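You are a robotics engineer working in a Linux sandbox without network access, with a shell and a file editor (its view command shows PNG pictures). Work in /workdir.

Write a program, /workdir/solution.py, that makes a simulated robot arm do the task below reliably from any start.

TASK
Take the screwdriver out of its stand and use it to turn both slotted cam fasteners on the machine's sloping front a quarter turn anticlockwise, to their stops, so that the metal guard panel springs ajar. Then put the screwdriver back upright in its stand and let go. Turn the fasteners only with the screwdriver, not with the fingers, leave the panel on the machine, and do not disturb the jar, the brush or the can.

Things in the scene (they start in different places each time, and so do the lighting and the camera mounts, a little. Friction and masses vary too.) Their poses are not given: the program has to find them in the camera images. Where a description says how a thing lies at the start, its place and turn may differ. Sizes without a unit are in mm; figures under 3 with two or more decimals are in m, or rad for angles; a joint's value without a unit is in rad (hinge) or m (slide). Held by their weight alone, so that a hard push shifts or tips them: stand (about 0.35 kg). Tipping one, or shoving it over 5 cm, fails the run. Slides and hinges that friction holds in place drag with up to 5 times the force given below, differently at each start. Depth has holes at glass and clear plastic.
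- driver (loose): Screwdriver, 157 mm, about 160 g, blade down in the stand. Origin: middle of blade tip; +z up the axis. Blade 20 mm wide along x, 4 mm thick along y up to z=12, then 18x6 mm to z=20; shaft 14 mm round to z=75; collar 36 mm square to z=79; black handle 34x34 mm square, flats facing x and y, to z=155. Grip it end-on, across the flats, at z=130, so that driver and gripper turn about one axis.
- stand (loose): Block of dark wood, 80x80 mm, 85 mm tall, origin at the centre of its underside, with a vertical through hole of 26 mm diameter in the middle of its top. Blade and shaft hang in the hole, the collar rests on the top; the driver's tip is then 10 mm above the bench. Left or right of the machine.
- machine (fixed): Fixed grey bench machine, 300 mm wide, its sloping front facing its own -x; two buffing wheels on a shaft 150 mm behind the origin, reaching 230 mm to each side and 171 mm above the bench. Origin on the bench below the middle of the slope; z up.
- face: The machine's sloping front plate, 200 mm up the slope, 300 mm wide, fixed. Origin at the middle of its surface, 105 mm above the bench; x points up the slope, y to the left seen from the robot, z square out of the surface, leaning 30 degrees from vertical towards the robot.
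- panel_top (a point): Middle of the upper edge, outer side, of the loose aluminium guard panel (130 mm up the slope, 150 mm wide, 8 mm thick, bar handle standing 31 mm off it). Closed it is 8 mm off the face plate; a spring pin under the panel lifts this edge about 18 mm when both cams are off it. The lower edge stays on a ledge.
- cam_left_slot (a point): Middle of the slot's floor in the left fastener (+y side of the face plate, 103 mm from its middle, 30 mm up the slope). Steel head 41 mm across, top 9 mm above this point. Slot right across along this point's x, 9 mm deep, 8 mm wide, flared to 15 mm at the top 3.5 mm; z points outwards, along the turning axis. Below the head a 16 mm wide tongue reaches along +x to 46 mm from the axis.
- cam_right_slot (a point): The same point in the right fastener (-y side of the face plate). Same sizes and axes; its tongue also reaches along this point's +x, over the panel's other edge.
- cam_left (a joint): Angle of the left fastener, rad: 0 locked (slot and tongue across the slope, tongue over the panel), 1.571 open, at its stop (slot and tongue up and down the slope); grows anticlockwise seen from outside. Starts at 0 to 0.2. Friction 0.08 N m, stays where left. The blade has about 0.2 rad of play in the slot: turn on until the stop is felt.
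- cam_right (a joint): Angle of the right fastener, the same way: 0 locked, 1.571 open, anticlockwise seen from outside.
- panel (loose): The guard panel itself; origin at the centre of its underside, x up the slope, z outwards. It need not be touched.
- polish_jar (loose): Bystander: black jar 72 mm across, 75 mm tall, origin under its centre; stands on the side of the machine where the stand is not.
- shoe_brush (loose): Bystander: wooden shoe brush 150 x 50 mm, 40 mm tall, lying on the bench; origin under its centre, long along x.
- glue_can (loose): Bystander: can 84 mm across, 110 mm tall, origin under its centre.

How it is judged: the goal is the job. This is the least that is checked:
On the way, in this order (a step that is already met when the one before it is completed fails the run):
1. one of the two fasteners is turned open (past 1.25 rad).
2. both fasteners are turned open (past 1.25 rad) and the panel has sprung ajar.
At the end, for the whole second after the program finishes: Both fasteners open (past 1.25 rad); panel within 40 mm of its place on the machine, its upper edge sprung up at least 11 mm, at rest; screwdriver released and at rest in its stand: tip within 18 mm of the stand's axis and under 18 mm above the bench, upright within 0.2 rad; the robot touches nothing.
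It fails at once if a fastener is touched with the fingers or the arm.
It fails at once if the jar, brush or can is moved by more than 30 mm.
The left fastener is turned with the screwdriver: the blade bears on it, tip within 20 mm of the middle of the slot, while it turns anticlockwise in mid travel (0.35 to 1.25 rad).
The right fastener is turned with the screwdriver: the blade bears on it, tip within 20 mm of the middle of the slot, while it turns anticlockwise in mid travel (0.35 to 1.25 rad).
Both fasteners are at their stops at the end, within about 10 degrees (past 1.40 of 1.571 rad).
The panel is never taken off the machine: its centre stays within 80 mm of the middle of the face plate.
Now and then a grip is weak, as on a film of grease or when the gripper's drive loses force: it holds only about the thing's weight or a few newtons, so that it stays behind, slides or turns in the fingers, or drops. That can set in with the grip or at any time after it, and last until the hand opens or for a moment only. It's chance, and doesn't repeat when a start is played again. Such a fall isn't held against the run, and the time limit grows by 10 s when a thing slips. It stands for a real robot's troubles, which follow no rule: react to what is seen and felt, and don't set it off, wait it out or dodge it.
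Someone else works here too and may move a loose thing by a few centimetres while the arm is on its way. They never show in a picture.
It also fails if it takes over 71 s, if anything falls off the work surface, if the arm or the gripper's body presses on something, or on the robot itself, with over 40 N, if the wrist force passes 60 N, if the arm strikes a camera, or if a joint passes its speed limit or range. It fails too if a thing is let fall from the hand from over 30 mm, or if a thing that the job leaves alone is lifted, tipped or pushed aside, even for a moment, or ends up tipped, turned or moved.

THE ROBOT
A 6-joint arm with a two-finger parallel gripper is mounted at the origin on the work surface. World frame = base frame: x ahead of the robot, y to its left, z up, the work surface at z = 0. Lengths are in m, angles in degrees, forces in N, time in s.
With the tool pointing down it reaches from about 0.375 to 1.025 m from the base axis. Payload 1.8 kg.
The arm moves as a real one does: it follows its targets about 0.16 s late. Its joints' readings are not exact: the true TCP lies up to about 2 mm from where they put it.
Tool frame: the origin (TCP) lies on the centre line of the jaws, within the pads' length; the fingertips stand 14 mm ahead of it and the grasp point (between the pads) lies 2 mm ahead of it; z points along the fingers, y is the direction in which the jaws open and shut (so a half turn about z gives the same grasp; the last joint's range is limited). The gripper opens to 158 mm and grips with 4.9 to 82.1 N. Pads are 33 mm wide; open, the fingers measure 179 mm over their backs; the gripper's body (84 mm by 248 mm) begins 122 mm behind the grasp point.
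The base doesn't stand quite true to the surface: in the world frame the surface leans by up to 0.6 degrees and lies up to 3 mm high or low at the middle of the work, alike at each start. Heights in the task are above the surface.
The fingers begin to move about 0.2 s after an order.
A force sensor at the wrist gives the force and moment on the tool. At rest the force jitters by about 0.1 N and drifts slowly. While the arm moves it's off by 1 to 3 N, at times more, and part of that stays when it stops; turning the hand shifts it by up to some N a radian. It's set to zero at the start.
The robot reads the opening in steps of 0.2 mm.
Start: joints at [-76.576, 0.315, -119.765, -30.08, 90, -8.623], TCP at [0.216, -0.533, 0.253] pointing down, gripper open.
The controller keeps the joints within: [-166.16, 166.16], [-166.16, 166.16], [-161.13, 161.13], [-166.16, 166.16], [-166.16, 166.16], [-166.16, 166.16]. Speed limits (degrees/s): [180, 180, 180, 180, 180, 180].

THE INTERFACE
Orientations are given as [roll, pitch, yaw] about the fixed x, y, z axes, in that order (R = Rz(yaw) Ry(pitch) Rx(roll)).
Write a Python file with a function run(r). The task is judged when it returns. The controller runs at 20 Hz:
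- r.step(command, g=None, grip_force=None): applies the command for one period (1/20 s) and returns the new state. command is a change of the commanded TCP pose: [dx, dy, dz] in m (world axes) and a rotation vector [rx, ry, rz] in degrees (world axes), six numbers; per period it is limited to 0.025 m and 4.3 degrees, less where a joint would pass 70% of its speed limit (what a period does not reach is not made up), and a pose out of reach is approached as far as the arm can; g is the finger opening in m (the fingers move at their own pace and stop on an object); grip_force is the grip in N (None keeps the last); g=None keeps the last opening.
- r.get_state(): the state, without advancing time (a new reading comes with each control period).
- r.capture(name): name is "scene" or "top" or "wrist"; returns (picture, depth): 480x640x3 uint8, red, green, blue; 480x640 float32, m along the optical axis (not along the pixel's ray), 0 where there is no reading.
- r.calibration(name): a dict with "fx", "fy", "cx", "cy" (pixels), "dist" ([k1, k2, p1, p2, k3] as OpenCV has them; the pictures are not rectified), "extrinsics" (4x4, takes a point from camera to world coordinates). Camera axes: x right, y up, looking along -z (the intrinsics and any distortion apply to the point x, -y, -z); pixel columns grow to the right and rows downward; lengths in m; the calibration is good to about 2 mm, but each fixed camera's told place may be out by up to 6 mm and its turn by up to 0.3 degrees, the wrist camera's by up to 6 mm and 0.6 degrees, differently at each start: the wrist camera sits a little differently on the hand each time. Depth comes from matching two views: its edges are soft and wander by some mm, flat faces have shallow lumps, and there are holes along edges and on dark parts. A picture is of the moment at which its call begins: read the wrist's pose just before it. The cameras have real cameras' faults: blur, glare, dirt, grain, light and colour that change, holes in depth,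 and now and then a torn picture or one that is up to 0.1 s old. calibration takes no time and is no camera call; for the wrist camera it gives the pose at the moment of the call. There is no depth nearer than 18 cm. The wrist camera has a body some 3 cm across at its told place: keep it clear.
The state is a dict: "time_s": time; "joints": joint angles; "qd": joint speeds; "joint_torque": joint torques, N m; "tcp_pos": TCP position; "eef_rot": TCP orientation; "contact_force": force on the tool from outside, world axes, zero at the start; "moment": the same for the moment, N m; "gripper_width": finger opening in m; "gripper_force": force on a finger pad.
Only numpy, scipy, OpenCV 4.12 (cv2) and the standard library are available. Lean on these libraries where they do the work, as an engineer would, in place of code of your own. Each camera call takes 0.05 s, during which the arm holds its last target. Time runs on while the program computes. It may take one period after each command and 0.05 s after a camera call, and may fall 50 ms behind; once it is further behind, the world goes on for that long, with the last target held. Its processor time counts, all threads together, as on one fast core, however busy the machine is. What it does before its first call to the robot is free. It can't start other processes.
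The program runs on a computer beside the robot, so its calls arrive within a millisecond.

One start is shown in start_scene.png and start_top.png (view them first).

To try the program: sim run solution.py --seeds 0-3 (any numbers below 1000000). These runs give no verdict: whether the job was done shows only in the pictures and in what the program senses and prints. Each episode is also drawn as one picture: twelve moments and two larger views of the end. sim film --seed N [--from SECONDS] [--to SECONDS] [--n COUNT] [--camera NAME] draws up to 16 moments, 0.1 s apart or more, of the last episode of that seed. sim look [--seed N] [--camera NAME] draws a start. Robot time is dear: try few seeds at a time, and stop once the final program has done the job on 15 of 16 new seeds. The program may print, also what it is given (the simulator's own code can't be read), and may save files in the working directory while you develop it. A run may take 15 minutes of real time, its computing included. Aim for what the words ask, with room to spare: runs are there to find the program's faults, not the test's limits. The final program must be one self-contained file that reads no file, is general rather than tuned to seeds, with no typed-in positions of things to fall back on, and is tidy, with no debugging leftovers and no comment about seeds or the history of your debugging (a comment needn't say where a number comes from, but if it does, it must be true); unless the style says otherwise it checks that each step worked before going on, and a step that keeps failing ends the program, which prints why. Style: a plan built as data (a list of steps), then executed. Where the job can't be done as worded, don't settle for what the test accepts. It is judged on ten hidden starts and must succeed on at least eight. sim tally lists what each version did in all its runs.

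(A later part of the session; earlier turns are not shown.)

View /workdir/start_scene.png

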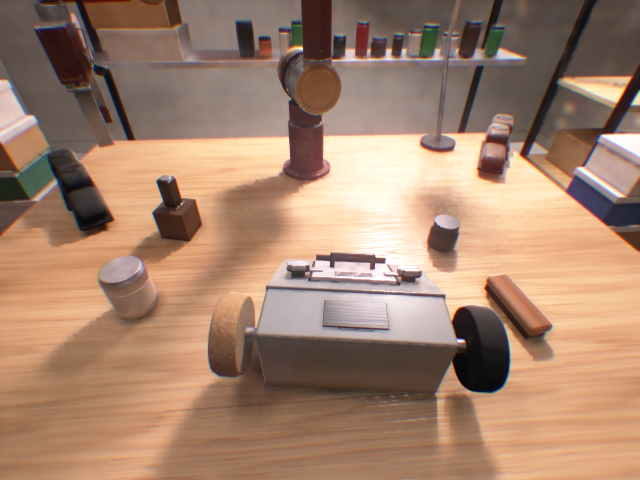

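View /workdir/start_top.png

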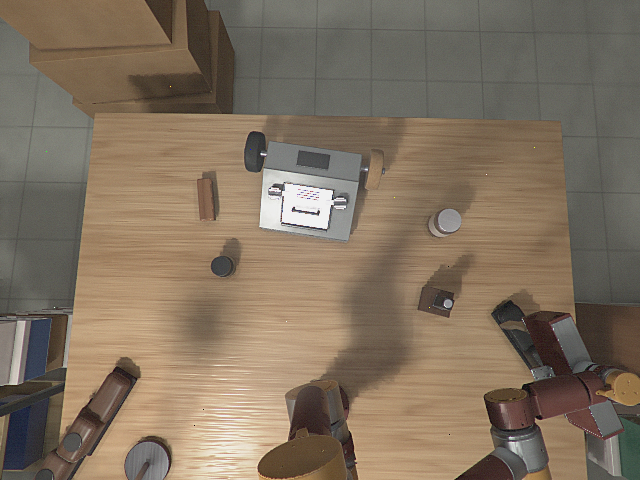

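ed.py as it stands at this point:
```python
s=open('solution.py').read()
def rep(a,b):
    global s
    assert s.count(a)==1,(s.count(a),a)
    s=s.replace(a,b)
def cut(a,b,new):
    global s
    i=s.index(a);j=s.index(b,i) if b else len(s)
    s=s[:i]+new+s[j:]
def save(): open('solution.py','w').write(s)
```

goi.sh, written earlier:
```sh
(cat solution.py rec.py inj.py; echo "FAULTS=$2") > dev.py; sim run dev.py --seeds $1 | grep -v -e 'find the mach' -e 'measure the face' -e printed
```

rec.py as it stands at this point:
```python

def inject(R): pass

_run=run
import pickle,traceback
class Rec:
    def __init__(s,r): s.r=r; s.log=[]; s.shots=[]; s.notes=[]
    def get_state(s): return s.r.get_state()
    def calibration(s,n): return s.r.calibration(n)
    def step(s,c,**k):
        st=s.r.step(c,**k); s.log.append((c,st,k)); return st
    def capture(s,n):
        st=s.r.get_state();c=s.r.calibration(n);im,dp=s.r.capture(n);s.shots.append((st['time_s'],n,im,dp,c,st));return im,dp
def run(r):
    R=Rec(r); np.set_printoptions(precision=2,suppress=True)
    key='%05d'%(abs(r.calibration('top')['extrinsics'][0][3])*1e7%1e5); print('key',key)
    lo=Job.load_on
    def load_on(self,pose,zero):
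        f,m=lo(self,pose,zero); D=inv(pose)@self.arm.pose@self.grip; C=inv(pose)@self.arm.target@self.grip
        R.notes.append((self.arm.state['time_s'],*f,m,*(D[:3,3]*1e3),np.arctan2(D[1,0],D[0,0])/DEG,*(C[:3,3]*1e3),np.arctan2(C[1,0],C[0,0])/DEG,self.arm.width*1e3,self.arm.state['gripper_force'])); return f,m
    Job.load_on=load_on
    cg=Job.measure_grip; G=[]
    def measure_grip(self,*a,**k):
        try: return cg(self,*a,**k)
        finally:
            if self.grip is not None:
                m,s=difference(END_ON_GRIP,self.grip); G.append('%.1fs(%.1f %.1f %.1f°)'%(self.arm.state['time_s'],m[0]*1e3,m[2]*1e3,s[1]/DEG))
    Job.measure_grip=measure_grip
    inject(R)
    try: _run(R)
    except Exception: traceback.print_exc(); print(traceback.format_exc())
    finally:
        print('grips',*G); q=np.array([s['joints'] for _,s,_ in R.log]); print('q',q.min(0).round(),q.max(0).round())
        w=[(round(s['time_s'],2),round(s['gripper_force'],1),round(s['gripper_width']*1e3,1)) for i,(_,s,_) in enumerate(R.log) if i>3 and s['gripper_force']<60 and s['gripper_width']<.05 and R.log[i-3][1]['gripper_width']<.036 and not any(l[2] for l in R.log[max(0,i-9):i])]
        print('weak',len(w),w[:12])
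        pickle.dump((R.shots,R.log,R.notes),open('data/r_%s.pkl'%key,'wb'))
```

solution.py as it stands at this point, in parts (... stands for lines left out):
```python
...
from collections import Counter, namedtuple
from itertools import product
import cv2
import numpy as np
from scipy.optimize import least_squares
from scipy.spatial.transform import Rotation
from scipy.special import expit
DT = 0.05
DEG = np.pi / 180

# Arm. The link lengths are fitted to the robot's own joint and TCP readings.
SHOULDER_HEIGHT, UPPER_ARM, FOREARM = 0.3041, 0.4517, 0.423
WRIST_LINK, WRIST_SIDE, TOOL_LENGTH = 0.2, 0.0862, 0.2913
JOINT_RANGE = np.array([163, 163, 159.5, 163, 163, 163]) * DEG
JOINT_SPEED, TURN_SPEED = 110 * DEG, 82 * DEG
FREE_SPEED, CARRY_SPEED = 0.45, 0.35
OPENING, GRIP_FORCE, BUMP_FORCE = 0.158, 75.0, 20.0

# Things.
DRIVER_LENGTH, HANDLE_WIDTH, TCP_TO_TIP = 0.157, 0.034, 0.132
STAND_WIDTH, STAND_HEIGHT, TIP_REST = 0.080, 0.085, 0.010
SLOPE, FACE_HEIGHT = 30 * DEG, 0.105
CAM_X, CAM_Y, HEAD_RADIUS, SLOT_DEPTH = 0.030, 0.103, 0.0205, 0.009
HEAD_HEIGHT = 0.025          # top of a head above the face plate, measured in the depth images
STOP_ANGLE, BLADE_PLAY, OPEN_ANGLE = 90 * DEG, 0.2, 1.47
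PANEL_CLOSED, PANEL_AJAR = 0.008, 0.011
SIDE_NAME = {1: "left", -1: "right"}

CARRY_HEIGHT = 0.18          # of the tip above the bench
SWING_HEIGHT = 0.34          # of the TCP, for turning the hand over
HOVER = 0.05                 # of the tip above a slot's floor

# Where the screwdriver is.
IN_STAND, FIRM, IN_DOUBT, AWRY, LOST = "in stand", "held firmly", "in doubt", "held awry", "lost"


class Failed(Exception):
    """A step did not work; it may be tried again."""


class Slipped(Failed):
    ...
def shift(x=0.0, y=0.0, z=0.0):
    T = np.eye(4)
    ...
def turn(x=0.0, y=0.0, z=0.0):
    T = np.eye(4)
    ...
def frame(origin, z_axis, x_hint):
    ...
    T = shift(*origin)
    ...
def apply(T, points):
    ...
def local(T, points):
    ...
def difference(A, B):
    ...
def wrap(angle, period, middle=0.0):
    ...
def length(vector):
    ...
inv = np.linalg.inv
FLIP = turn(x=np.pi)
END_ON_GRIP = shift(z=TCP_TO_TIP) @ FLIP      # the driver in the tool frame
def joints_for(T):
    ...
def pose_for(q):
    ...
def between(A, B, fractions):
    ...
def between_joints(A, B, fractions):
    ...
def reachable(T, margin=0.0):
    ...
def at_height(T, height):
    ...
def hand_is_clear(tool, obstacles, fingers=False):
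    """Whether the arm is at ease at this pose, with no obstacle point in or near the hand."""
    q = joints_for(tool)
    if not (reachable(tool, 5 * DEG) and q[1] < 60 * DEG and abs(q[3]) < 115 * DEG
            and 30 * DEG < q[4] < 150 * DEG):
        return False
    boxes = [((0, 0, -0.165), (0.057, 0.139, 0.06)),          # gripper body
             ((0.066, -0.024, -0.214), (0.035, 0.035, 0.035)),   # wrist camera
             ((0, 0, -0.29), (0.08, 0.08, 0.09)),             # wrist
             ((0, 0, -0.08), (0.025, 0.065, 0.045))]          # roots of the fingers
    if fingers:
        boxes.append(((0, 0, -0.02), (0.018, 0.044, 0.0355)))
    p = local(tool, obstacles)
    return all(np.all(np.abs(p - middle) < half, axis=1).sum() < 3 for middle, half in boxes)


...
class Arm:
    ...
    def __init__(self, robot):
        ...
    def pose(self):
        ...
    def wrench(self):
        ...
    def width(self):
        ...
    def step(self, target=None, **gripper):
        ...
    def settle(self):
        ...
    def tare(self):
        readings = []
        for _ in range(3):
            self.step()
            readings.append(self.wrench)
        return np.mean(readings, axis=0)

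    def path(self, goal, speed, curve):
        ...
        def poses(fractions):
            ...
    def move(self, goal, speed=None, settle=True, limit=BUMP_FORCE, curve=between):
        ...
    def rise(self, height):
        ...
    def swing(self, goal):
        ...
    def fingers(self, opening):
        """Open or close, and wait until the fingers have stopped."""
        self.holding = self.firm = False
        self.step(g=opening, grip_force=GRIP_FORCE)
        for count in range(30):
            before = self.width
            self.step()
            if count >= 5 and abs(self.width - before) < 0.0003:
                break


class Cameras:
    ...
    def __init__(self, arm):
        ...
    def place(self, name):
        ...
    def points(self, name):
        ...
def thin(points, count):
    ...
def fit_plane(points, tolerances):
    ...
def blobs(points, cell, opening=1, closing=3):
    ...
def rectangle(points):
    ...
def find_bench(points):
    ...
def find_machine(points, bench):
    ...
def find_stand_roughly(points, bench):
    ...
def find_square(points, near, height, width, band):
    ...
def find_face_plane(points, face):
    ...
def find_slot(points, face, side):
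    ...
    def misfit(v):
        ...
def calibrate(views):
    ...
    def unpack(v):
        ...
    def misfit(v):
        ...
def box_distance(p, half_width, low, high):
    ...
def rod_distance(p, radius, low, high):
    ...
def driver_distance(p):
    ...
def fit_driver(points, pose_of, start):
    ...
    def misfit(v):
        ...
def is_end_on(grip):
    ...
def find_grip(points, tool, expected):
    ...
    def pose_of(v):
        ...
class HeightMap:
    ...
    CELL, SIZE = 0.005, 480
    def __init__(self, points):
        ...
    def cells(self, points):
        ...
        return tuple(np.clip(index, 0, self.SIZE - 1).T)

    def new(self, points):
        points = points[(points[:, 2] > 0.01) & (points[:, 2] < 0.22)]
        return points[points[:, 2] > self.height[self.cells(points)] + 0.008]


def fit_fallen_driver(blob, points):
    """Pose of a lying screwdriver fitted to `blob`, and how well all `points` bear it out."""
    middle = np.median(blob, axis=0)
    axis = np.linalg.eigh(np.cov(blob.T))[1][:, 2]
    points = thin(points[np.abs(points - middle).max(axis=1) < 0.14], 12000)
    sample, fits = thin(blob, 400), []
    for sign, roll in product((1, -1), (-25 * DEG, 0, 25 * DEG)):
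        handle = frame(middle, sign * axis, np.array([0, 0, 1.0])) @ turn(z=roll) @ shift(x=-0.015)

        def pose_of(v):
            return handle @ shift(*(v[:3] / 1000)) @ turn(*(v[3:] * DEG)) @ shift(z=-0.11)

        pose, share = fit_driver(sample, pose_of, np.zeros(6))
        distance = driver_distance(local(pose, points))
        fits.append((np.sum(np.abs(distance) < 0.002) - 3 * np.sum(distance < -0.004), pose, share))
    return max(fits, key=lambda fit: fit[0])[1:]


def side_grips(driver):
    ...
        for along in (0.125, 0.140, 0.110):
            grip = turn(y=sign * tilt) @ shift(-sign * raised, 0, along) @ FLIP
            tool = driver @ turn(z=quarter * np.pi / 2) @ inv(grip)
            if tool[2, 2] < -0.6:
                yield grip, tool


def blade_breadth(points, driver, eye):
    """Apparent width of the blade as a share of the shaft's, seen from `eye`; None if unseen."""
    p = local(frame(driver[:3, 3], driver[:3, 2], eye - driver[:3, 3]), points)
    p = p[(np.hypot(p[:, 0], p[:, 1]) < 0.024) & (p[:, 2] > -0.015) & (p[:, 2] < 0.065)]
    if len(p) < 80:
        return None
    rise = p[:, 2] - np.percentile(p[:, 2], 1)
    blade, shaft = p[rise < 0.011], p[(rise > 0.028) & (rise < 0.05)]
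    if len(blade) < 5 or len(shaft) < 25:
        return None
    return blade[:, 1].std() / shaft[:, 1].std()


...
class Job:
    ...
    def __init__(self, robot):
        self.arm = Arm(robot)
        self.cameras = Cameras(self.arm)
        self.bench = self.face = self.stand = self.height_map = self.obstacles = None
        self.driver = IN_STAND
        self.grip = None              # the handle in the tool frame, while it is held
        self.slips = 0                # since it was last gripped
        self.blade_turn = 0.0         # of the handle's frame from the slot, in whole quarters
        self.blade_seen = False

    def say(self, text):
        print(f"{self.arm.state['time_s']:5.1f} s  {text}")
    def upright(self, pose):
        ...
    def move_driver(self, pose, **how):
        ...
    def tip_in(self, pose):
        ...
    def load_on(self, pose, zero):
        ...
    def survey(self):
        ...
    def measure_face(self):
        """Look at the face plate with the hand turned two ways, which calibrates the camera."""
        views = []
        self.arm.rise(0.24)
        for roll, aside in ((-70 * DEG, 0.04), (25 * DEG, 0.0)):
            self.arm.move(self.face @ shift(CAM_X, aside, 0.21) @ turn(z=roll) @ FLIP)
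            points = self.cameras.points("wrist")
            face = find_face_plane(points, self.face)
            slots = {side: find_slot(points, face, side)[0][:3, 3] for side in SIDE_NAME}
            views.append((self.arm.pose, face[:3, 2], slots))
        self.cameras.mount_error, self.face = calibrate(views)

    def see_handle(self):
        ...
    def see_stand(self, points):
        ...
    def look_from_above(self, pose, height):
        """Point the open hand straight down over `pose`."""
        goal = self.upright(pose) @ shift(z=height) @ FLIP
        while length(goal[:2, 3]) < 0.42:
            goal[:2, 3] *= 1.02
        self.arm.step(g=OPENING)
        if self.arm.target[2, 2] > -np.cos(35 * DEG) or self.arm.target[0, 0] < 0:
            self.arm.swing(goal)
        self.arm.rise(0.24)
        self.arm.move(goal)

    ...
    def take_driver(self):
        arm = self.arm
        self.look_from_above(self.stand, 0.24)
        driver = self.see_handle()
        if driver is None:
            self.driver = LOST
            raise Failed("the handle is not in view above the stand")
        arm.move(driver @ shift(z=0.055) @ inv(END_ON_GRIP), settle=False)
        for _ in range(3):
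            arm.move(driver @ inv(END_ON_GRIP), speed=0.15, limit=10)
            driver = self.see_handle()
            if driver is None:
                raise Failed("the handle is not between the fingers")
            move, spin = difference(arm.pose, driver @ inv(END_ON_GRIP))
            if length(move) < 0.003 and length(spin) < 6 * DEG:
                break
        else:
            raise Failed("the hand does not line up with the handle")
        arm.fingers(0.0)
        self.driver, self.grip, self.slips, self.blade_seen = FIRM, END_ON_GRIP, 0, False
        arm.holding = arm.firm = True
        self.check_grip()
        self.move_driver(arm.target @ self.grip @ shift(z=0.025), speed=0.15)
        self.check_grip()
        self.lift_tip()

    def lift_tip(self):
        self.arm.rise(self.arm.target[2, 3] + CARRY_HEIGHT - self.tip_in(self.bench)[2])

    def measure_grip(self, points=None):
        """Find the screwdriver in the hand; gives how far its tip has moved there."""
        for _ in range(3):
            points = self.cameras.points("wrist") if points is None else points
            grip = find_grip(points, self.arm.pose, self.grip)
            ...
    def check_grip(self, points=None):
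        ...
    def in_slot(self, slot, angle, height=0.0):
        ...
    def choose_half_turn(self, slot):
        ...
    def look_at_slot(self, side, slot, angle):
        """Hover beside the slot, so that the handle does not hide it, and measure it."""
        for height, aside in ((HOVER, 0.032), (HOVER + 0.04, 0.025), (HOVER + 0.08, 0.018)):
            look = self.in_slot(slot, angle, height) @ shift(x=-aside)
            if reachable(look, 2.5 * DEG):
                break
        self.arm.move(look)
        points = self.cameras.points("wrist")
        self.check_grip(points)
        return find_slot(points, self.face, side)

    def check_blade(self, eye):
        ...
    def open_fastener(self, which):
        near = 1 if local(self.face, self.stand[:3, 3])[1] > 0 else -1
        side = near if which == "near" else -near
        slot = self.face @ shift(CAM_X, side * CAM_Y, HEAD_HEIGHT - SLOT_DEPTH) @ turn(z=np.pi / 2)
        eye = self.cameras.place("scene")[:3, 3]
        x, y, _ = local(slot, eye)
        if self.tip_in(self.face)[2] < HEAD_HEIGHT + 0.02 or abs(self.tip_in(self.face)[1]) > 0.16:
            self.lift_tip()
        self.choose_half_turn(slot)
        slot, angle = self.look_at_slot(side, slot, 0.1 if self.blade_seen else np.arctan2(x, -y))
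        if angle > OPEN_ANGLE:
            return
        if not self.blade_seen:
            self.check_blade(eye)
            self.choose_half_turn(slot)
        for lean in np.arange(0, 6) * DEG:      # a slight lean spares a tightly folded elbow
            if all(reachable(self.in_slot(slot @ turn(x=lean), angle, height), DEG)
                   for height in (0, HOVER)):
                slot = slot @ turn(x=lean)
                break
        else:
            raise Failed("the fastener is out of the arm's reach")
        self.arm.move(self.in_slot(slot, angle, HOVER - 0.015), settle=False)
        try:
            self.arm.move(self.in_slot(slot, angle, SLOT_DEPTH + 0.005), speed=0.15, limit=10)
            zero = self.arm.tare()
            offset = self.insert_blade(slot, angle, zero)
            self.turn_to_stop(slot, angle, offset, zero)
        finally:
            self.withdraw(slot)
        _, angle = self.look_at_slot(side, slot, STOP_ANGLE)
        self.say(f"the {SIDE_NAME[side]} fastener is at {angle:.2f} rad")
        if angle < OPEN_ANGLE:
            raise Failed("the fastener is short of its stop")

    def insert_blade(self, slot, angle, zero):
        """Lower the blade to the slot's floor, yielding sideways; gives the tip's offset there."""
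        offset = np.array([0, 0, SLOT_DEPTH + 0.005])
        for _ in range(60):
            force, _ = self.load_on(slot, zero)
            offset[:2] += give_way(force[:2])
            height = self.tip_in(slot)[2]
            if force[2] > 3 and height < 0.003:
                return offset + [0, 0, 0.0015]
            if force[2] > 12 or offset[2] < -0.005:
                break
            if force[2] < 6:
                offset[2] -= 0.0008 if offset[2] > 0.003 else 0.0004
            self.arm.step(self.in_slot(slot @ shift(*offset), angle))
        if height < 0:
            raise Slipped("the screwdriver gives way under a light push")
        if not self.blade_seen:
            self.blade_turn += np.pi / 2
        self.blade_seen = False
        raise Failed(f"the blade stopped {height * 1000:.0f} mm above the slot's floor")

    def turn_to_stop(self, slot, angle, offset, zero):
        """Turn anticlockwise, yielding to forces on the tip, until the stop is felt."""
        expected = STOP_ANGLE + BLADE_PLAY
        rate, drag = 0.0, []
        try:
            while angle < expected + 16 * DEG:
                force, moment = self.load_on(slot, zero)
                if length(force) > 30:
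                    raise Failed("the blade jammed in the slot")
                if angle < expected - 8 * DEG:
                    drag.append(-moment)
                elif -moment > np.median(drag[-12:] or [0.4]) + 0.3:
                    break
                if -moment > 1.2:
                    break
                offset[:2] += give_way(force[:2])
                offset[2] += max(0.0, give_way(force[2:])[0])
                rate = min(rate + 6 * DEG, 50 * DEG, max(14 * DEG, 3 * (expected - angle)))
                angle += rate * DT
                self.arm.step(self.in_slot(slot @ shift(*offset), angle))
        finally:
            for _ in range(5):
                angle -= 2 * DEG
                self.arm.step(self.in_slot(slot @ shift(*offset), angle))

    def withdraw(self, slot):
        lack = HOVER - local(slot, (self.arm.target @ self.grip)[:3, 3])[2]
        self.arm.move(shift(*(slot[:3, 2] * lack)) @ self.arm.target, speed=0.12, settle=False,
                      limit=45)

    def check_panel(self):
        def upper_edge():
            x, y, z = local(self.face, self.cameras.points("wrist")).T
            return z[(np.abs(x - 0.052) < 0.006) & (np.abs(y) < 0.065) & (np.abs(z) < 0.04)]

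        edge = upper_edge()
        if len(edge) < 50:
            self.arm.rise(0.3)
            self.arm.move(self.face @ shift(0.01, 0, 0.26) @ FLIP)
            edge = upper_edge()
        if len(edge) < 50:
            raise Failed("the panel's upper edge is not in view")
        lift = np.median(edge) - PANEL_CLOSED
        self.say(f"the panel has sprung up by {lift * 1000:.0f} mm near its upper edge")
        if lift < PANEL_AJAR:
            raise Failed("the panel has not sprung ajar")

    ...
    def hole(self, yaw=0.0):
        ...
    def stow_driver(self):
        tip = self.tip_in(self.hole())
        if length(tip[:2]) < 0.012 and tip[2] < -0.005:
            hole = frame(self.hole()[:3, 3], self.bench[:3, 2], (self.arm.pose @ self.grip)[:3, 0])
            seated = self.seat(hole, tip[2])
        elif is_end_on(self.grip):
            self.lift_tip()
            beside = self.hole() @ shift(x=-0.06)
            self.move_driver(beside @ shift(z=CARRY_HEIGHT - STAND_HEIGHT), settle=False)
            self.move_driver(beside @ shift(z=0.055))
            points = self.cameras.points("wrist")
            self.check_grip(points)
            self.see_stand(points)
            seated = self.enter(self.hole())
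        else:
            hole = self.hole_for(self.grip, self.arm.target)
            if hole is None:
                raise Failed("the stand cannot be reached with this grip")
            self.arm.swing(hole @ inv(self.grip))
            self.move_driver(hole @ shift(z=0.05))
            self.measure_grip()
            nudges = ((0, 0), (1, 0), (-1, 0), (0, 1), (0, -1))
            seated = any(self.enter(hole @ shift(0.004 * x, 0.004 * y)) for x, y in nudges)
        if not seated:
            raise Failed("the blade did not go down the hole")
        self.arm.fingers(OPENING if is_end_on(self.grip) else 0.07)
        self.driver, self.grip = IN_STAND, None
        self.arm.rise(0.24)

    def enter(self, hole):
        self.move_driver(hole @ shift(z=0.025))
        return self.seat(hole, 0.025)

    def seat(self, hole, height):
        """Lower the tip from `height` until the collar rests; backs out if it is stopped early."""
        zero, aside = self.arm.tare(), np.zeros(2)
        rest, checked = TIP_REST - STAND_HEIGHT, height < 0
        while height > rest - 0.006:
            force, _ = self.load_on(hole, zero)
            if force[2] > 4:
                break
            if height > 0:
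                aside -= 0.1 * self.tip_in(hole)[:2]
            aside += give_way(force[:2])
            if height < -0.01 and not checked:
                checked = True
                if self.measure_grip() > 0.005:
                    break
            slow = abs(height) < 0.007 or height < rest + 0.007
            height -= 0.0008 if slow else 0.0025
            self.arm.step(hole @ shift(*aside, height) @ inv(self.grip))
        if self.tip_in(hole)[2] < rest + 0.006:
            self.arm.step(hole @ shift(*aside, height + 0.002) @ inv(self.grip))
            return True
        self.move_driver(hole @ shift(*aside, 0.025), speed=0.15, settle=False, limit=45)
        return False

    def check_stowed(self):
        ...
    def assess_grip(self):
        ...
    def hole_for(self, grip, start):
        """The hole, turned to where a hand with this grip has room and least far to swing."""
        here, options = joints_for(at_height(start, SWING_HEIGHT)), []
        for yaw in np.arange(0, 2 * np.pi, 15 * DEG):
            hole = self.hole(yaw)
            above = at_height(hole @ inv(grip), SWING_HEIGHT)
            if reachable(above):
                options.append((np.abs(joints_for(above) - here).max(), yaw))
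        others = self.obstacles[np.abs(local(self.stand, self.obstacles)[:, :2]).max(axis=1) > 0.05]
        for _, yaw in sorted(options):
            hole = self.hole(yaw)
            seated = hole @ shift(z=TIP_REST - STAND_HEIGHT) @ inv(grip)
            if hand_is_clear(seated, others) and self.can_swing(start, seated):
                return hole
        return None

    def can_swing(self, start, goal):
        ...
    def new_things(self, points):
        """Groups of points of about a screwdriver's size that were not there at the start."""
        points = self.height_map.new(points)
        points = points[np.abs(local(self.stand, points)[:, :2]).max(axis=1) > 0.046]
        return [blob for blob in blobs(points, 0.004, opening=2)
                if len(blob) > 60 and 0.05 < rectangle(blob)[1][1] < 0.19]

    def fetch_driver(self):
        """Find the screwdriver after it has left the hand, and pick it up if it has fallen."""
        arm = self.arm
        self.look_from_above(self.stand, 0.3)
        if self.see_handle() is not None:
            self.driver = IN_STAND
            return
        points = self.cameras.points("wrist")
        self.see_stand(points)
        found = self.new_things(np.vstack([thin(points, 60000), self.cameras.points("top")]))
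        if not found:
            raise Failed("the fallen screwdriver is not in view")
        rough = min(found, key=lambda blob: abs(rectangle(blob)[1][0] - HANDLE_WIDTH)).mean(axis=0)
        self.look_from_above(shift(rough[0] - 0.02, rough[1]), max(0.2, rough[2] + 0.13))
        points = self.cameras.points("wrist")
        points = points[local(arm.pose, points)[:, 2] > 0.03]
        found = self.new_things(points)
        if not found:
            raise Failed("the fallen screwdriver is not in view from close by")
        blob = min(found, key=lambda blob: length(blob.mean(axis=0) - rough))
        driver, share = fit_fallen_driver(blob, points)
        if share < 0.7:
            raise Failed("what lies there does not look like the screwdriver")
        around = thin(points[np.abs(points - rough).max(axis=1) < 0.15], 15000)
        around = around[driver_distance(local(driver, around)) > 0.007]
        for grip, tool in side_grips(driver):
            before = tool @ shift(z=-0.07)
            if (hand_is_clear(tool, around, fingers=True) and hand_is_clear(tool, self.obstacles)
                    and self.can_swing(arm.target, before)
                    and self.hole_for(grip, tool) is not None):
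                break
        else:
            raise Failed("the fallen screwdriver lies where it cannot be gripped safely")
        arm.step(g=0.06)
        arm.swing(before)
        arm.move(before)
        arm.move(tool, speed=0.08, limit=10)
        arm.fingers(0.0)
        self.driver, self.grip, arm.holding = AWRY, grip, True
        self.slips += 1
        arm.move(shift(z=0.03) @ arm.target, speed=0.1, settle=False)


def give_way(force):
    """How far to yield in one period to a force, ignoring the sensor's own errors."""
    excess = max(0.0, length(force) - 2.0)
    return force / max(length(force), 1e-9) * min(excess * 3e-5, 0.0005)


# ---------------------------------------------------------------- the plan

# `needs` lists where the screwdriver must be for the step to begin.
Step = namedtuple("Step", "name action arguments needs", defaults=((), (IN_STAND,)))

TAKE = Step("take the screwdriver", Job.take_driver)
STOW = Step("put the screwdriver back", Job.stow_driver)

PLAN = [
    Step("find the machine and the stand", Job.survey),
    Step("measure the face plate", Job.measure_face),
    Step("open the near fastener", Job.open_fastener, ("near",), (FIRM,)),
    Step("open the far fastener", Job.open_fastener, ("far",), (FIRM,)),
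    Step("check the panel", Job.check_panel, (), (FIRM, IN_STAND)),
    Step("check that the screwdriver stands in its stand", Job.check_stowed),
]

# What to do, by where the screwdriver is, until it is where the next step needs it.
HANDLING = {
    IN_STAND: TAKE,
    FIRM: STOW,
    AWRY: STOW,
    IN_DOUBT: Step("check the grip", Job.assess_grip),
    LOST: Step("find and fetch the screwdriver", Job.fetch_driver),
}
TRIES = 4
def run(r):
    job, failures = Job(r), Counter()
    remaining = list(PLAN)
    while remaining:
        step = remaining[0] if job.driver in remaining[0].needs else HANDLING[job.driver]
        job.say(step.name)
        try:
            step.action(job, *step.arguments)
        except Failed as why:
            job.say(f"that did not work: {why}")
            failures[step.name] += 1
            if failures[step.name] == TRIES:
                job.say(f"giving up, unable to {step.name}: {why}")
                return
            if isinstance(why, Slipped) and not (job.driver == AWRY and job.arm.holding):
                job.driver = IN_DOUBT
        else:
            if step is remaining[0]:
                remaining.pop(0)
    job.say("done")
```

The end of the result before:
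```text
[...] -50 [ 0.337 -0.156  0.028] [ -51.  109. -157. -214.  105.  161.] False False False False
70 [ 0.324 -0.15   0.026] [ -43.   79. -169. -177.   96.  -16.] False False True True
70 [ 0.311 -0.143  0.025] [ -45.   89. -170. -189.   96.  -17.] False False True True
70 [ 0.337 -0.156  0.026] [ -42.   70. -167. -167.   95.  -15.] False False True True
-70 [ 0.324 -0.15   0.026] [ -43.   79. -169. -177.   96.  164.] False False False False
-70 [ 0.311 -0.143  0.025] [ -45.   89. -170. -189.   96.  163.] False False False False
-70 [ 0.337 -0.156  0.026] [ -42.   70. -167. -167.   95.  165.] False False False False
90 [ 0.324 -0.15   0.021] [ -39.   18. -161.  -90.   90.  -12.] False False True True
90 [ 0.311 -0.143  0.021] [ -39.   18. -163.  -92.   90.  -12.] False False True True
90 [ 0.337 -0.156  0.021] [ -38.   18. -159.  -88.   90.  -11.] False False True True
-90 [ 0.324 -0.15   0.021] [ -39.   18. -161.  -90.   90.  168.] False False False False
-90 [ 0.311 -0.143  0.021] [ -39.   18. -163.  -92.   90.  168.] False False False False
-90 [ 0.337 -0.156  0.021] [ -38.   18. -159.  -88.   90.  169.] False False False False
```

```bash
cd /workdir; python3 - <<'E'
from ed import *
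rep('''IN_STAND, FIRM, IN_DOUBT, AWRY, LOST = "in stand", "held firmly", "in doubt", "held awry", "lost"''','''IN_STAND, FIRM, IN_DOUBT, AWRY, LOST, LYING = range(6)''')
rep("# Where the screwdriver is.","# Where the screwdriver is; FIRM, IN_DOUBT and AWRY are ways of being in the hand.")
rep("reachable(tool, 5 * DEG)","reachable(tool, DEG)")
cut("def fit_fallen_driver","def blade_breadth",'''def find_fallen_driver(blob, points):
    """Pose of a lying screwdriver fitted to `blob`; None unless handle and shaft are both seen."""
    middle = np.median(blob, axis=0)
    axis = np.linalg.eigh(np.cov(blob.T))[1][:, 2]
    points = points[np.abs(points - middle).max(axis=1) < 0.14][::3]
    sample, best, most = thin(blob, 300), None, 0
    for roll, sign in product((0, -25 * DEG, 25 * DEG), (1, -1)):
        handle = frame(middle, sign * axis, np.array([0, 0, 1.0])) @ turn(z=roll) @ shift(x=-0.015)

        def pose_of(v):
            return handle @ shift(*(v[:3] / 1000)) @ turn(*(v[3:] * DEG)) @ shift(z=-0.11)

        pose, share = fit_driver(sample, pose_of, np.zeros(6))
        p = local(pose, points)
        p = p[(np.abs(p[:, :2]).max(axis=1) < 0.025) & (p[:, 2] > 0) & (p[:, 2] < 0.16)]
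        distance = driver_distance(p)
        on = np.abs(distance) < 0.002
        score = on.sum() - 3 * np.sum(distance < -0.004)
        if share > 0.75 and np.sum(on & (p[:, 2] < 0.07)) > 60 and score > most:
            best, most = pose, score
    return best


def side_grips(driver):
    """(grip, tool pose) pairs that take a lying screwdriver by its handle, nearest end-on first."""
    for tilt in np.array([50, 70, 90, 110, 130]) * DEG:
        fingertip = 0.014 * np.sin(tilt) + 0.0165 * abs(np.cos(tilt))
        raised = fingertip + 0.007 - HANDLE_WIDTH / 2
        for along, sign, quarter in product((0.125, 0.140, 0.105), (1, -1), range(4)):
            grip = turn(y=sign * tilt) @ shift(-sign * raised, 0, along) @ FLIP
            tool = driver @ turn(z=quarter * np.pi / 2) @ inv(grip)
            if tool[2, 2] < -0.6:
                yield grip, tool


''')
rep("self.bench = self.face = self.stand = self.height_map = self.obstacles = None","""self.bench = self.face = self.stand = self.height_map = self.obstacles = None
        self.fallen = self.around_fallen = None""")
rep("< 0.42:","< 0.3:")
rep('''                raise Failed("the stand cannot be reached with this grip")
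''','''                return self.regrip_on_bench()
''')
rep('''        here, options = joints_for(''','''        if grip[2, 2] > 0.1:          # the hand would have to come from below
            return None
        here, options = joints_for(''')
cut("    def fetch_driver","def give_way",'''    def find_driver(self):
        """Look for the screwdriver after it has left the hand: in the stand, or lying about."""
        self.look_from_above(self.stand, 0.3)
        if self.see_handle() is not None:
            self.driver = IN_STAND
            return
        points = self.cameras.points("wrist")
        self.see_stand(points)
        found = self.new_things(np.vstack([thin(points, 60000), self.cameras.points("top")]))
        for blob in sorted(found, key=lambda b: abs(rectangle(b)[1][0] - HANDLE_WIDTH))[:2]:
            rough = np.median(blob, axis=0)
            self.look_from_above(shift(rough[0] - 0.04, rough[1]), max(0.22, rough[2] + 0.13))
            points = self.cameras.points("wrist")
            points = points[local(self.arm.pose, points)[:, 2] > 0.03]
            points = points[np.abs(points - rough).max(axis=1) < 0.2]
            for close in self.new_things(points):
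                self.fallen = find_fallen_driver(close, points)
                if self.fallen is not None:
                    points = thin(points, 20000)
                    self.around_fallen = points[driver_distance(local(self.fallen, points)) > 0.007]
                    self.driver = LYING
                    return
        raise Failed("the fallen screwdriver is not in view")

    def pick_up_driver(self):
        arm = self.arm
        self.driver = LOST            # whatever goes wrong from here on, it must be sought anew
        for grip, tool in side_grips(self.fallen):
            before = tool @ shift(z=-0.06)
            if (local(self.stand, tool[:3, 3])[2] > 0.017
                    and hand_is_clear(tool, self.around_fallen, fingers=True)
                    and hand_is_clear(tool, self.obstacles) and self.can_swing(arm.target, before)):
                break
        else:
            raise Failed("the fallen screwdriver lies where it cannot be gripped safely")
        arm.step(g=SIDE_OPENING)
        arm.swing(before)
        arm.move(before, settle=False)
        arm.move(tool @ shift(z=-0.012), speed=0.12, limit=10)
        arm.move(tool, speed=0.025, limit=8)
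        self.close_on(grip)

    def close_on(self, grip):
        self.arm.fingers(0.0)
        self.driver, self.grip, self.arm.holding = AWRY, grip, True
        self.arm.move(shift(z=0.04) @ self.arm.target, speed=0.15)
        self.measure_grip()

    def resting_places(self):
        """Poses of the held screwdriver lying on a free part of the bench, nearest first."""
        things = self.obstacles[local(self.bench, self.obstacles)[:, 2] > 0.015]
        things = np.vstack([things, self.stand[:3, 3]])
        floor = self.upright(self.stand)
        spots = [radius * np.array([np.cos(bearing), np.sin(bearing), 0])
                 for radius in (0.42, 0.5, 0.58) for bearing in np.arange(-70, 71, 10) * DEG]
        up = floor[:3, 2] * -np.sign(self.grip[2, 0])
        for spot in sorted(spots, key=lambda spot: length(spot - self.arm.target[:3, 3])):
            spot = apply(floor, local(floor, spot) * [1, 1, 0] + [0, 0, 0.018])
            for yaw in np.arange(8) * np.pi / 4:
                rest = frame(spot, floor[:3, :3] @ [np.cos(yaw), np.sin(yaw), 0], up)
                rest = rest @ shift(z=-0.125)
                _, y, z = local(rest, things).T
                if not np.any((np.abs(y) < 0.07) & (z > -0.05) & (z < 0.21)):
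                    yield rest

    def regrip_on_bench(self):
        """Lay the screwdriver down and take it again with a grip that can reach the stand."""
        arm = self.arm
        for rest in self.resting_places():
            laid = shift(z=0.003) @ rest @ inv(self.grip)
            if not (hand_is_clear(laid, self.obstacles) and self.can_swing(arm.target, laid)):
                continue
            for grip, tool in side_grips(rest):
                if (tool[:3, 1] @ laid[:3, 1] > 0.9 and hand_is_clear(tool, self.obstacles)
                        and self.hole_for(grip, tool) is not None):
                    arm.swing(laid)
                    arm.move(shift(z=0.015) @ laid, settle=False)
                    arm.move(laid, speed=0.04, limit=10)
                    arm.fingers(SIDE_OPENING)
                    self.driver = LOST
                    arm.move(shift(z=0.008) @ laid, settle=False)
                    arm.move(shift(z=0.008) @ tool, settle=False, limit=10)
                    arm.move(tool, speed=0.025, limit=8)
                    return self.close_on(grip)
        raise Failed("there is no room to lay the screwdriver down and grip it anew")


''')
rep("OPENING, GRIP_FORCE, BUMP_FORCE = 0.158, 75.0, 20.0","OPENING, SIDE_OPENING = 0.158, 0.06\nGRIP_FORCE, BUMP_FORCE = 75.0, 20.0")
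rep("else 0.07)","else SIDE_OPENING)")
rep('''    LOST: Step("find and fetch the screwdriver", Job.fetch_driver),''','''    LOST: Step("find the screwdriver", Job.find_driver),
    LYING: Step("pick the screwdriver up", Job.pick_up_driver),''')
save()
E
sh goi.sh 2,5 "{'06312':('drop',10.4),'90939':('drop',20.3)}"
```

```text
seed 2: ran (69.24 s, 0.34 s of it while the program computed)
  peaks (forces smoothed over 0.04 s; joint_speed as a share of its limit): {'wrist_N': 10.29, 'joint_speed': 0.59}
    key 06312
    inject drop 10.4
      4.4 s  take the screwdriver
     10.1 s  open the near fastener
     10.7 s  that did not work: the grip has weakened
     10.7 s  check the grip
     11.1 s  that did not work: the fingers have closed on nothing
     11.1 s  check the grip
     11.3 s  find the screwdriver
     15.4 s  pick the screwdriver up
     21.5 s  put the screwdriver back
     30.3 s  take the screwdriver
     37.7 s  open the near fastener
     48.4 s  the right fastener is at 1.57 rad
     48.4 s  open the far fastener
     57.8 s  the left fastener is at 1.56 rad
     57.8 s  check the panel
     59.8 s  the panel has sprung up by 18 mm near its upper edge
     59.8 s  put the screwdriver back
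     67.3 s  check that the screwdriver stands in its stand
     67.8 s  done
    grips 8.4s(0.1 -0.4 0.2°) 9.3s(1.1 -0.5 0.7°) 21.5s(104.2 -127.3 89.7°) 25.3s(104.3 -127.4 89.7°) 27.4s(104.4 -127.3 89.6°) 36.1s(-0.3 -0.6 0.4°) 36.9s(-0.8 -0.7 0.2°) 39.9s(-0.3 -0.7 0.4°) 48.4s(-0.3 -0.6 0.3°) 50.3s(-0.2 -0.6 0.4°) 57.8s(-0.5 -0.6 0.2°) 61.8s(-0.4 -0.6 0.3°) 64.1s(-0.4 -0.6 0.3°)
    q [ -77.  -46. -156.  -86.   83. -125.] [  3.  54. -65.  74. 121.  70.]
    weak 2 [(11.3, 0.0, 0.5), (11.35, 0.0, 0.5)]
seed 5: stopped at 71.00 s: out of time (71.0 s, 0.24 s of it while the program computed)
  peaks (forces smoothed over 0.04 s; joint_speed as a share of its limit): {'wrist_N': 10.62, 'joint_speed': 0.6}
    key 90939
    inject drop 20.3
      4.5 s  take the screwdriver
     10.5 s  open the near fastener
     20.0 s  the right fastener is at 1.58 rad
     20.0 s  open the far fastener
     20.6 s  that did not work: the grip has weakened
     20.6 s  check the grip
     21.0 s  that did not work: the fingers have closed on nothing
     21.0 s  check the grip
     21.2 s  find the screwdriver
     26.2 s  pick the screwdriver up
     32.6 s  put the screwdriver back
     40.5 s  put the screwdriver back
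     49.5 s  take the screwdriver
     56.9 s  open the far fastener
     67.1 s  the left fastener is at 1.59 rad
     67.1 s  check the panel
     67.1 s  the panel has sprung up by 19 mm near its upper edge
     67.1 s  put the screwdriver back
    grips 8.9s(1.8 -0.2 0.5°) 9.7s(2.1 -0.2 0.6°) 12.5s(1.7 -0.2 0.5°) 20.0s(0.9 -0.2 0.1°) 32.6s(103.0 -159.4 109.9°) 40.5s(86.7 -45.6 50.8°) 44.5s(87.0 -45.5 50.8°) 46.6s(87.2 -45.2 50.7°) 55.3s(0.3 -0.0 0.1°) 56.1s(1.3 -0.1 0.5°) 59.4s(1.0 -0.1 0.4°) 67.1s(0.7 -0.1 0.3°) 69.9s(1.3 -0.0 0.5°)
    q [ -80.  -59. -158.  -86.   56.  -81.] [ 30.  22. -91.  33. 118. 127.]
    weak 2 [(21.18, 0.0, 0.5), (21.23, 0.0, 0.5)]
seed 2 drawn, picture: /workdir/pics/film_28_2.png
seed 5 drawn, picture: /workdir/pics/film_28_5.png
2 run
```

```bash
cd /workdir; python3 - <<'E'
from ed import *
rep("SWING_HEIGHT = 0.34 ","SWING_HEIGHT = 0.31 ")
rep("FREE_SPEED, CARRY_SPEED = 0.45, 0.35","FREE_SPEED, CARRY_SPEED = 0.48, 0.4")
rep('''        """Open or close, and wait until the fingers have stopped."""''','''        """Open or close, and wait until the fingers have stopped or are well off the handle."""''')
rep('''            if count >= 5 and abs(self.width - before) < 0.0003:
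                break''','''            if count >= 5 and (abs(self.width - before) < 0.0003 or self.width > before > 0.06):
                break''')
rep("        self.blade_seen = False\n\n    def say","        self.blade_seen = False\n        self.retry = 0                # failures of the current step; each shifts its viewpoint\n\n    def say")
rep("0.21) @ turn(z=roll) @ FLIP)","0.21 + 0.02 * self.retry)\n                          @ turn(z=roll) @ FLIP)")
rep("shift(z=height) @ FLIP\n        while","shift(z=height + 0.015 * self.retry) @ FLIP\n        while")
rep("shift(x=-aside)","shift(x=-aside - 0.006 * self.retry)")
rep("shift(x=-0.06)","shift(x=-0.06 - 0.01 * self.retry)")
rep("        job.say(step.name)\n","        job.retry = failures[step.name]\n        job.say(step.name)\n")
rep('''    def lift_tip(self):
''','''    def lift_tip(self):
        self.withdraw()
''')
cut("    def withdraw(","    def check_panel",'''    def withdraw(self):
        """If the tip is close over the face plate, back it straight out."""
        x, y, z = local(self.face, (self.arm.target @ self.grip)[:3, 3])
        lack = HOVER + HEAD_HEIGHT - SLOT_DEPTH - z
        if abs(x) < 0.1 and abs(y) < 0.15 and lack > 0.01:
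            self.arm.move(shift(*(self.face[:3, 2] * lack)) @ self.arm.target, speed=0.15,
                          settle=False, limit=45)

''')
rep("            self.withdraw(slot)","            self.withdraw()")
rep('''        if self.tip_in(self.face)[2] < HEAD_HEIGHT + 0.02 or abs(self.tip_in(self.face)[1]) > 0.16:
''','''        self.withdraw()
        if abs(self.tip_in(self.face)[1]) > 0.15:
''')
rep("rate = min(rate + 6 * DEG, 50 * DEG, max(14 * DEG, 3 * (expected - angle)))","rate = min(rate + 8 * DEG, 60 * DEG, max(16 * DEG, 4 * (expected - angle)))")
rep('''            points = self.cameras.points("wrist")
            self.check_grip(points)
            self.see_stand(points)
''','''            self.see_stand(self.cameras.points("wrist"))
''')
rep('''            self.move_driver(hole @ shift(z=0.05))
            self.measure_grip()
''','''            self.move_driver(hole @ shift(z=0.05), settle=False)
''')
rep('''        self.move_driver(hole @ shift(z=0.025))
        return''','''        for _ in range(3):
            self.move_driver(hole @ shift(z=0.025))
            if self.measure_grip() < 0.002:
                break
        return''')
rep('''            self.lift_tip()
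            beside''','''            self.measure_grip()
            self.lift_tip()
            beside''')
rep('''            slow = abs(height) < 0.007 or height < rest + 0.007
            height -= 0.0008 if slow else 0.0025
''','''            slow = -0.005 < height < 0.007 or height < rest + 0.009
            height -= 0.0008 if slow else 0.0025 if height > 0 else 0.004
''')
rep('''        for grip, tool in side_grips(self.fallen):
            before''','''        here = joints_for(arm.target)

        def effort(option):
            grip, tool = option
            return grip[2, 2] + 0.1 * np.nan_to_num(abs(joints_for(tool)[5] - here[5]))

        for grip, tool in sorted(side_grips(self.fallen), key=effort):
            before''')
save()
r=open('rec.py').read()
r=r.replace("    inject(R)\n","""    inject(R)
    ST=[]
    def wrapf(name):
        f=getattr(Job,name)
        def g(self,*a):
            b=self.stand[:3,3].copy(); o=f(self,*a); ST.append('%s %.0f'%(name[4],1e3*length((self.stand[:3,3]-b)[:2]))); return o
        setattr(Job,name,g)
    wrapf('see_handle');wrapf('see_stand')
""").replace("        print('weak'","        print('stand moves',*ST)\n        print('weak'")
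open('rec.py','w').write(r)
E
sh goi.sh 6-9 "{'62705':('drop',11.3),'59067':('drop',28.3),'11139':('weak',15),'95650':('drop',15.5)}" | grep -v -e grips -e ' q '
```

```text
seed 6: ran (25.8 s, 1.0 s of it while the program computed)
  peaks (forces smoothed over 0.04 s; joint_speed as a share of its limit): {'wrist_N': 3.83, 'joint_speed': 0.48}
    key 62705
    inject drop 11.3
      4.5 s  take the screwdriver
     10.0 s  open the near fastener
     11.6 s  that did not work: the grip has weakened
     11.6 s  check the grip
     12.0 s  that did not work: the fingers have closed on nothing
     12.0 s  check the grip
     12.2 s  find the screwdriver
     15.4 s  pick the screwdriver up
     15.4 s  that did not work: the fallen screwdriver lies where it cannot be gripped safely
     15.4 s  find the screwdriver
     18.3 s  pick the screwdriver up
     18.3 s  that did not work: the fallen screwdriver lies where it cannot be gripped safely
     18.3 s  find the screwdriver
     21.3 s  pick the screwdriver up
     21.3 s  that did not work: the fallen screwdriver lies where it cannot be gripped safely
     21.3 s  find the screwdriver
     24.2 s  pick the screwdriver up
     24.2 s  that did not work: the fallen screwdriver lies where it cannot be gripped safely
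     24.2 s  giving up, unable to pick the screwdriver up: the fallen screwdriver lies where it cannot be gripped safely
    stand moves h 5 h 0 h 0 s 3 h 0 s 0 h 0 s 1 h 0 s 0
    weak 2 [(12.17, 0.0, 0.5), (12.22, 0.0, 0.5)]
seed 7: stopped at 69.91 s: the program stopped with an error, or used up its computing time (69.91 s, 0.66 s of it while the program computed)
  peaks (forces smoothed over 0.04 s; joint_speed as a share of its limit): {'wrist_N': 11.73, 'joint_speed': 0.61}
    Traceback (most recent call last):
      File "/workdir/dev.py", line 1186, in run
        pickle.dump((R.shots,R.log,R.notes),open('data/r_%s.pkl'%key,'wb'))
        ~~~~~~~~~~~^^^^^^^^^^^^^^^^^^^^^^^^^^^^^^^^^^^^^^^^^^^^^^^^^^^^^^^^
    OSError: [Errno 27] File too large
    key 59067
    inject drop 28.3
      4.4 s  take the screwdriver
      9.8 s  open the near fastener
     19.1 s  the right fastener is at 1.57 rad
     19.1 s  open the far fastener
     27.6 s  the left fastener is at 1.55 rad
     27.6 s  check the panel
     27.7 s  the panel has sprung up by 18 mm near its upper edge
     27.7 s  put the screwdriver back
     28.6 s  that did not work: the grip has weakened
     28.6 s  check the grip
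     29.0 s  that did not work: the fingers have closed on nothing
     29.0 s  check the grip
     29.2 s  find the screwdriver
     33.8 s  pick the screwdriver up
     39.3 s  that did not work: the fingers have closed on nothing
     39.3 s  check the grip
     39.6 s  find the screwdriver
     44.9 s  pick the screwdriver up
     50.8 s  put the screwdriver back
     59.1 s  put the screwdriver back
     64.6 s  that did not work: the screwdriver is not seen in the hand
     64.6 s  put the screwdriver back
     67.4 s  check that the screwdriver stands in its stand
     69.9 s  done
    stand moves h 2 h 0 h 0 s 2 h 0 s 1 h 3
    weak 24 [(29.19, 0.0, 0.5), (29.24, 0.0, 0.5), (38.83, 17.9, 34.0), (38.88, 4.8, 34.0), (38.92, 3.9, 34.0), (38.98, 3.8, 34.0), (39.02, 3.8, 34.0), (39.08, 3.8, 34.0), (39.12, 3.8, 33.8), (39.17, 3.7, 33.5), (39.23, 0.0, 19.0), (39.27, 0.0, 6.6)]
seed 8: ran (54.79 s, 0.14 s of it while the program computed)
  peaks (forces smoothed over 0.04 s; joint_speed as a share of its limit): {'wrist_N': 9.13, 'joint_speed': 0.57}
    key 11139
    inject weak 15
      4.5 s  take the screwdriver
      9.9 s  open the near fastener
     15.7 s  that did not work: the grip has weakened
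     15.7 s  check the grip
     16.1 s  put the screwdriver back
     23.0 s  take the screwdriver
     27.4 s  open the near fastener
     37.1 s  the left fastener is at 1.61 rad
     37.1 s  open the far fastener
     45.9 s  the right fastener is at 1.60 rad
     45.9 s  check the panel
     46.0 s  the panel has sprung up by 18 mm near its upper edge
     46.0 s  put the screwdriver back
     52.9 s  check that the screwdriver stands in its stand
     53.4 s  done
    stand moves h 2 h 0 s 3 h 3 h 1 s 4 h 1
    weak 1 [(15.09, 4.9, 34.0)]
seed 9: ran (55.44 s, 0.14 s of it while the program computed)
  peaks (forces smoothed over 0.04 s; joint_speed as a share of its limit): {'wrist_N': 8.92, 'joint_speed': 0.55}
    key 95650
    inject drop 15.5
      4.3 s  take the screwdriver
     10.1 s  open the near fastener
     16.7 s  that did not work: the grip has weakened
     16.7 s  check the grip
     17.1 s  put the screwdriver back
     23.6 s  take the screwdriver
     28.1 s  open the near fastener
     37.6 s  the left fastener is at 1.55 rad
     37.6 s  open the far fastener
     46.3 s  the right fastener is at 1.56 rad
     46.3 s  check the panel
     46.4 s  the panel has sprung up by 18 mm near its upper edge
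     46.4 s  put the screwdriver back
     53.6 s  check that the screwdriver stands in its stand
     54.1 s  done
    stand moves h 7 h 0 s 2 h 1 h 0 s 3 h 3
    weak 122 [(16.44, 30.3, 33.8), (16.49, 30.2, 33.8), (16.54, 30.2, 33.8), (16.59, 30.2, 33.8), (16.64, 30.2, 33.8), (16.69, 30.2, 33.8), (16.74, 30.2, 33.8), (16.79, 30.2, 33.8), (16.84, 30.2, 33.8), (16.89, 30.2, 33.8), (16.94, 30.2, 33.8), (16.99, 30.2, 33.8)]
seed 6 drawn, picture: /workdir/pics/film_32_6.png
seed 7 drawn, picture: /workdir/pics/film_32_7.png
seed 8 drawn, picture: /workdir/pics/film_32_8.png
seed 9 drawn, picture: /workdir/pics/film_32_9.png
4 run
```

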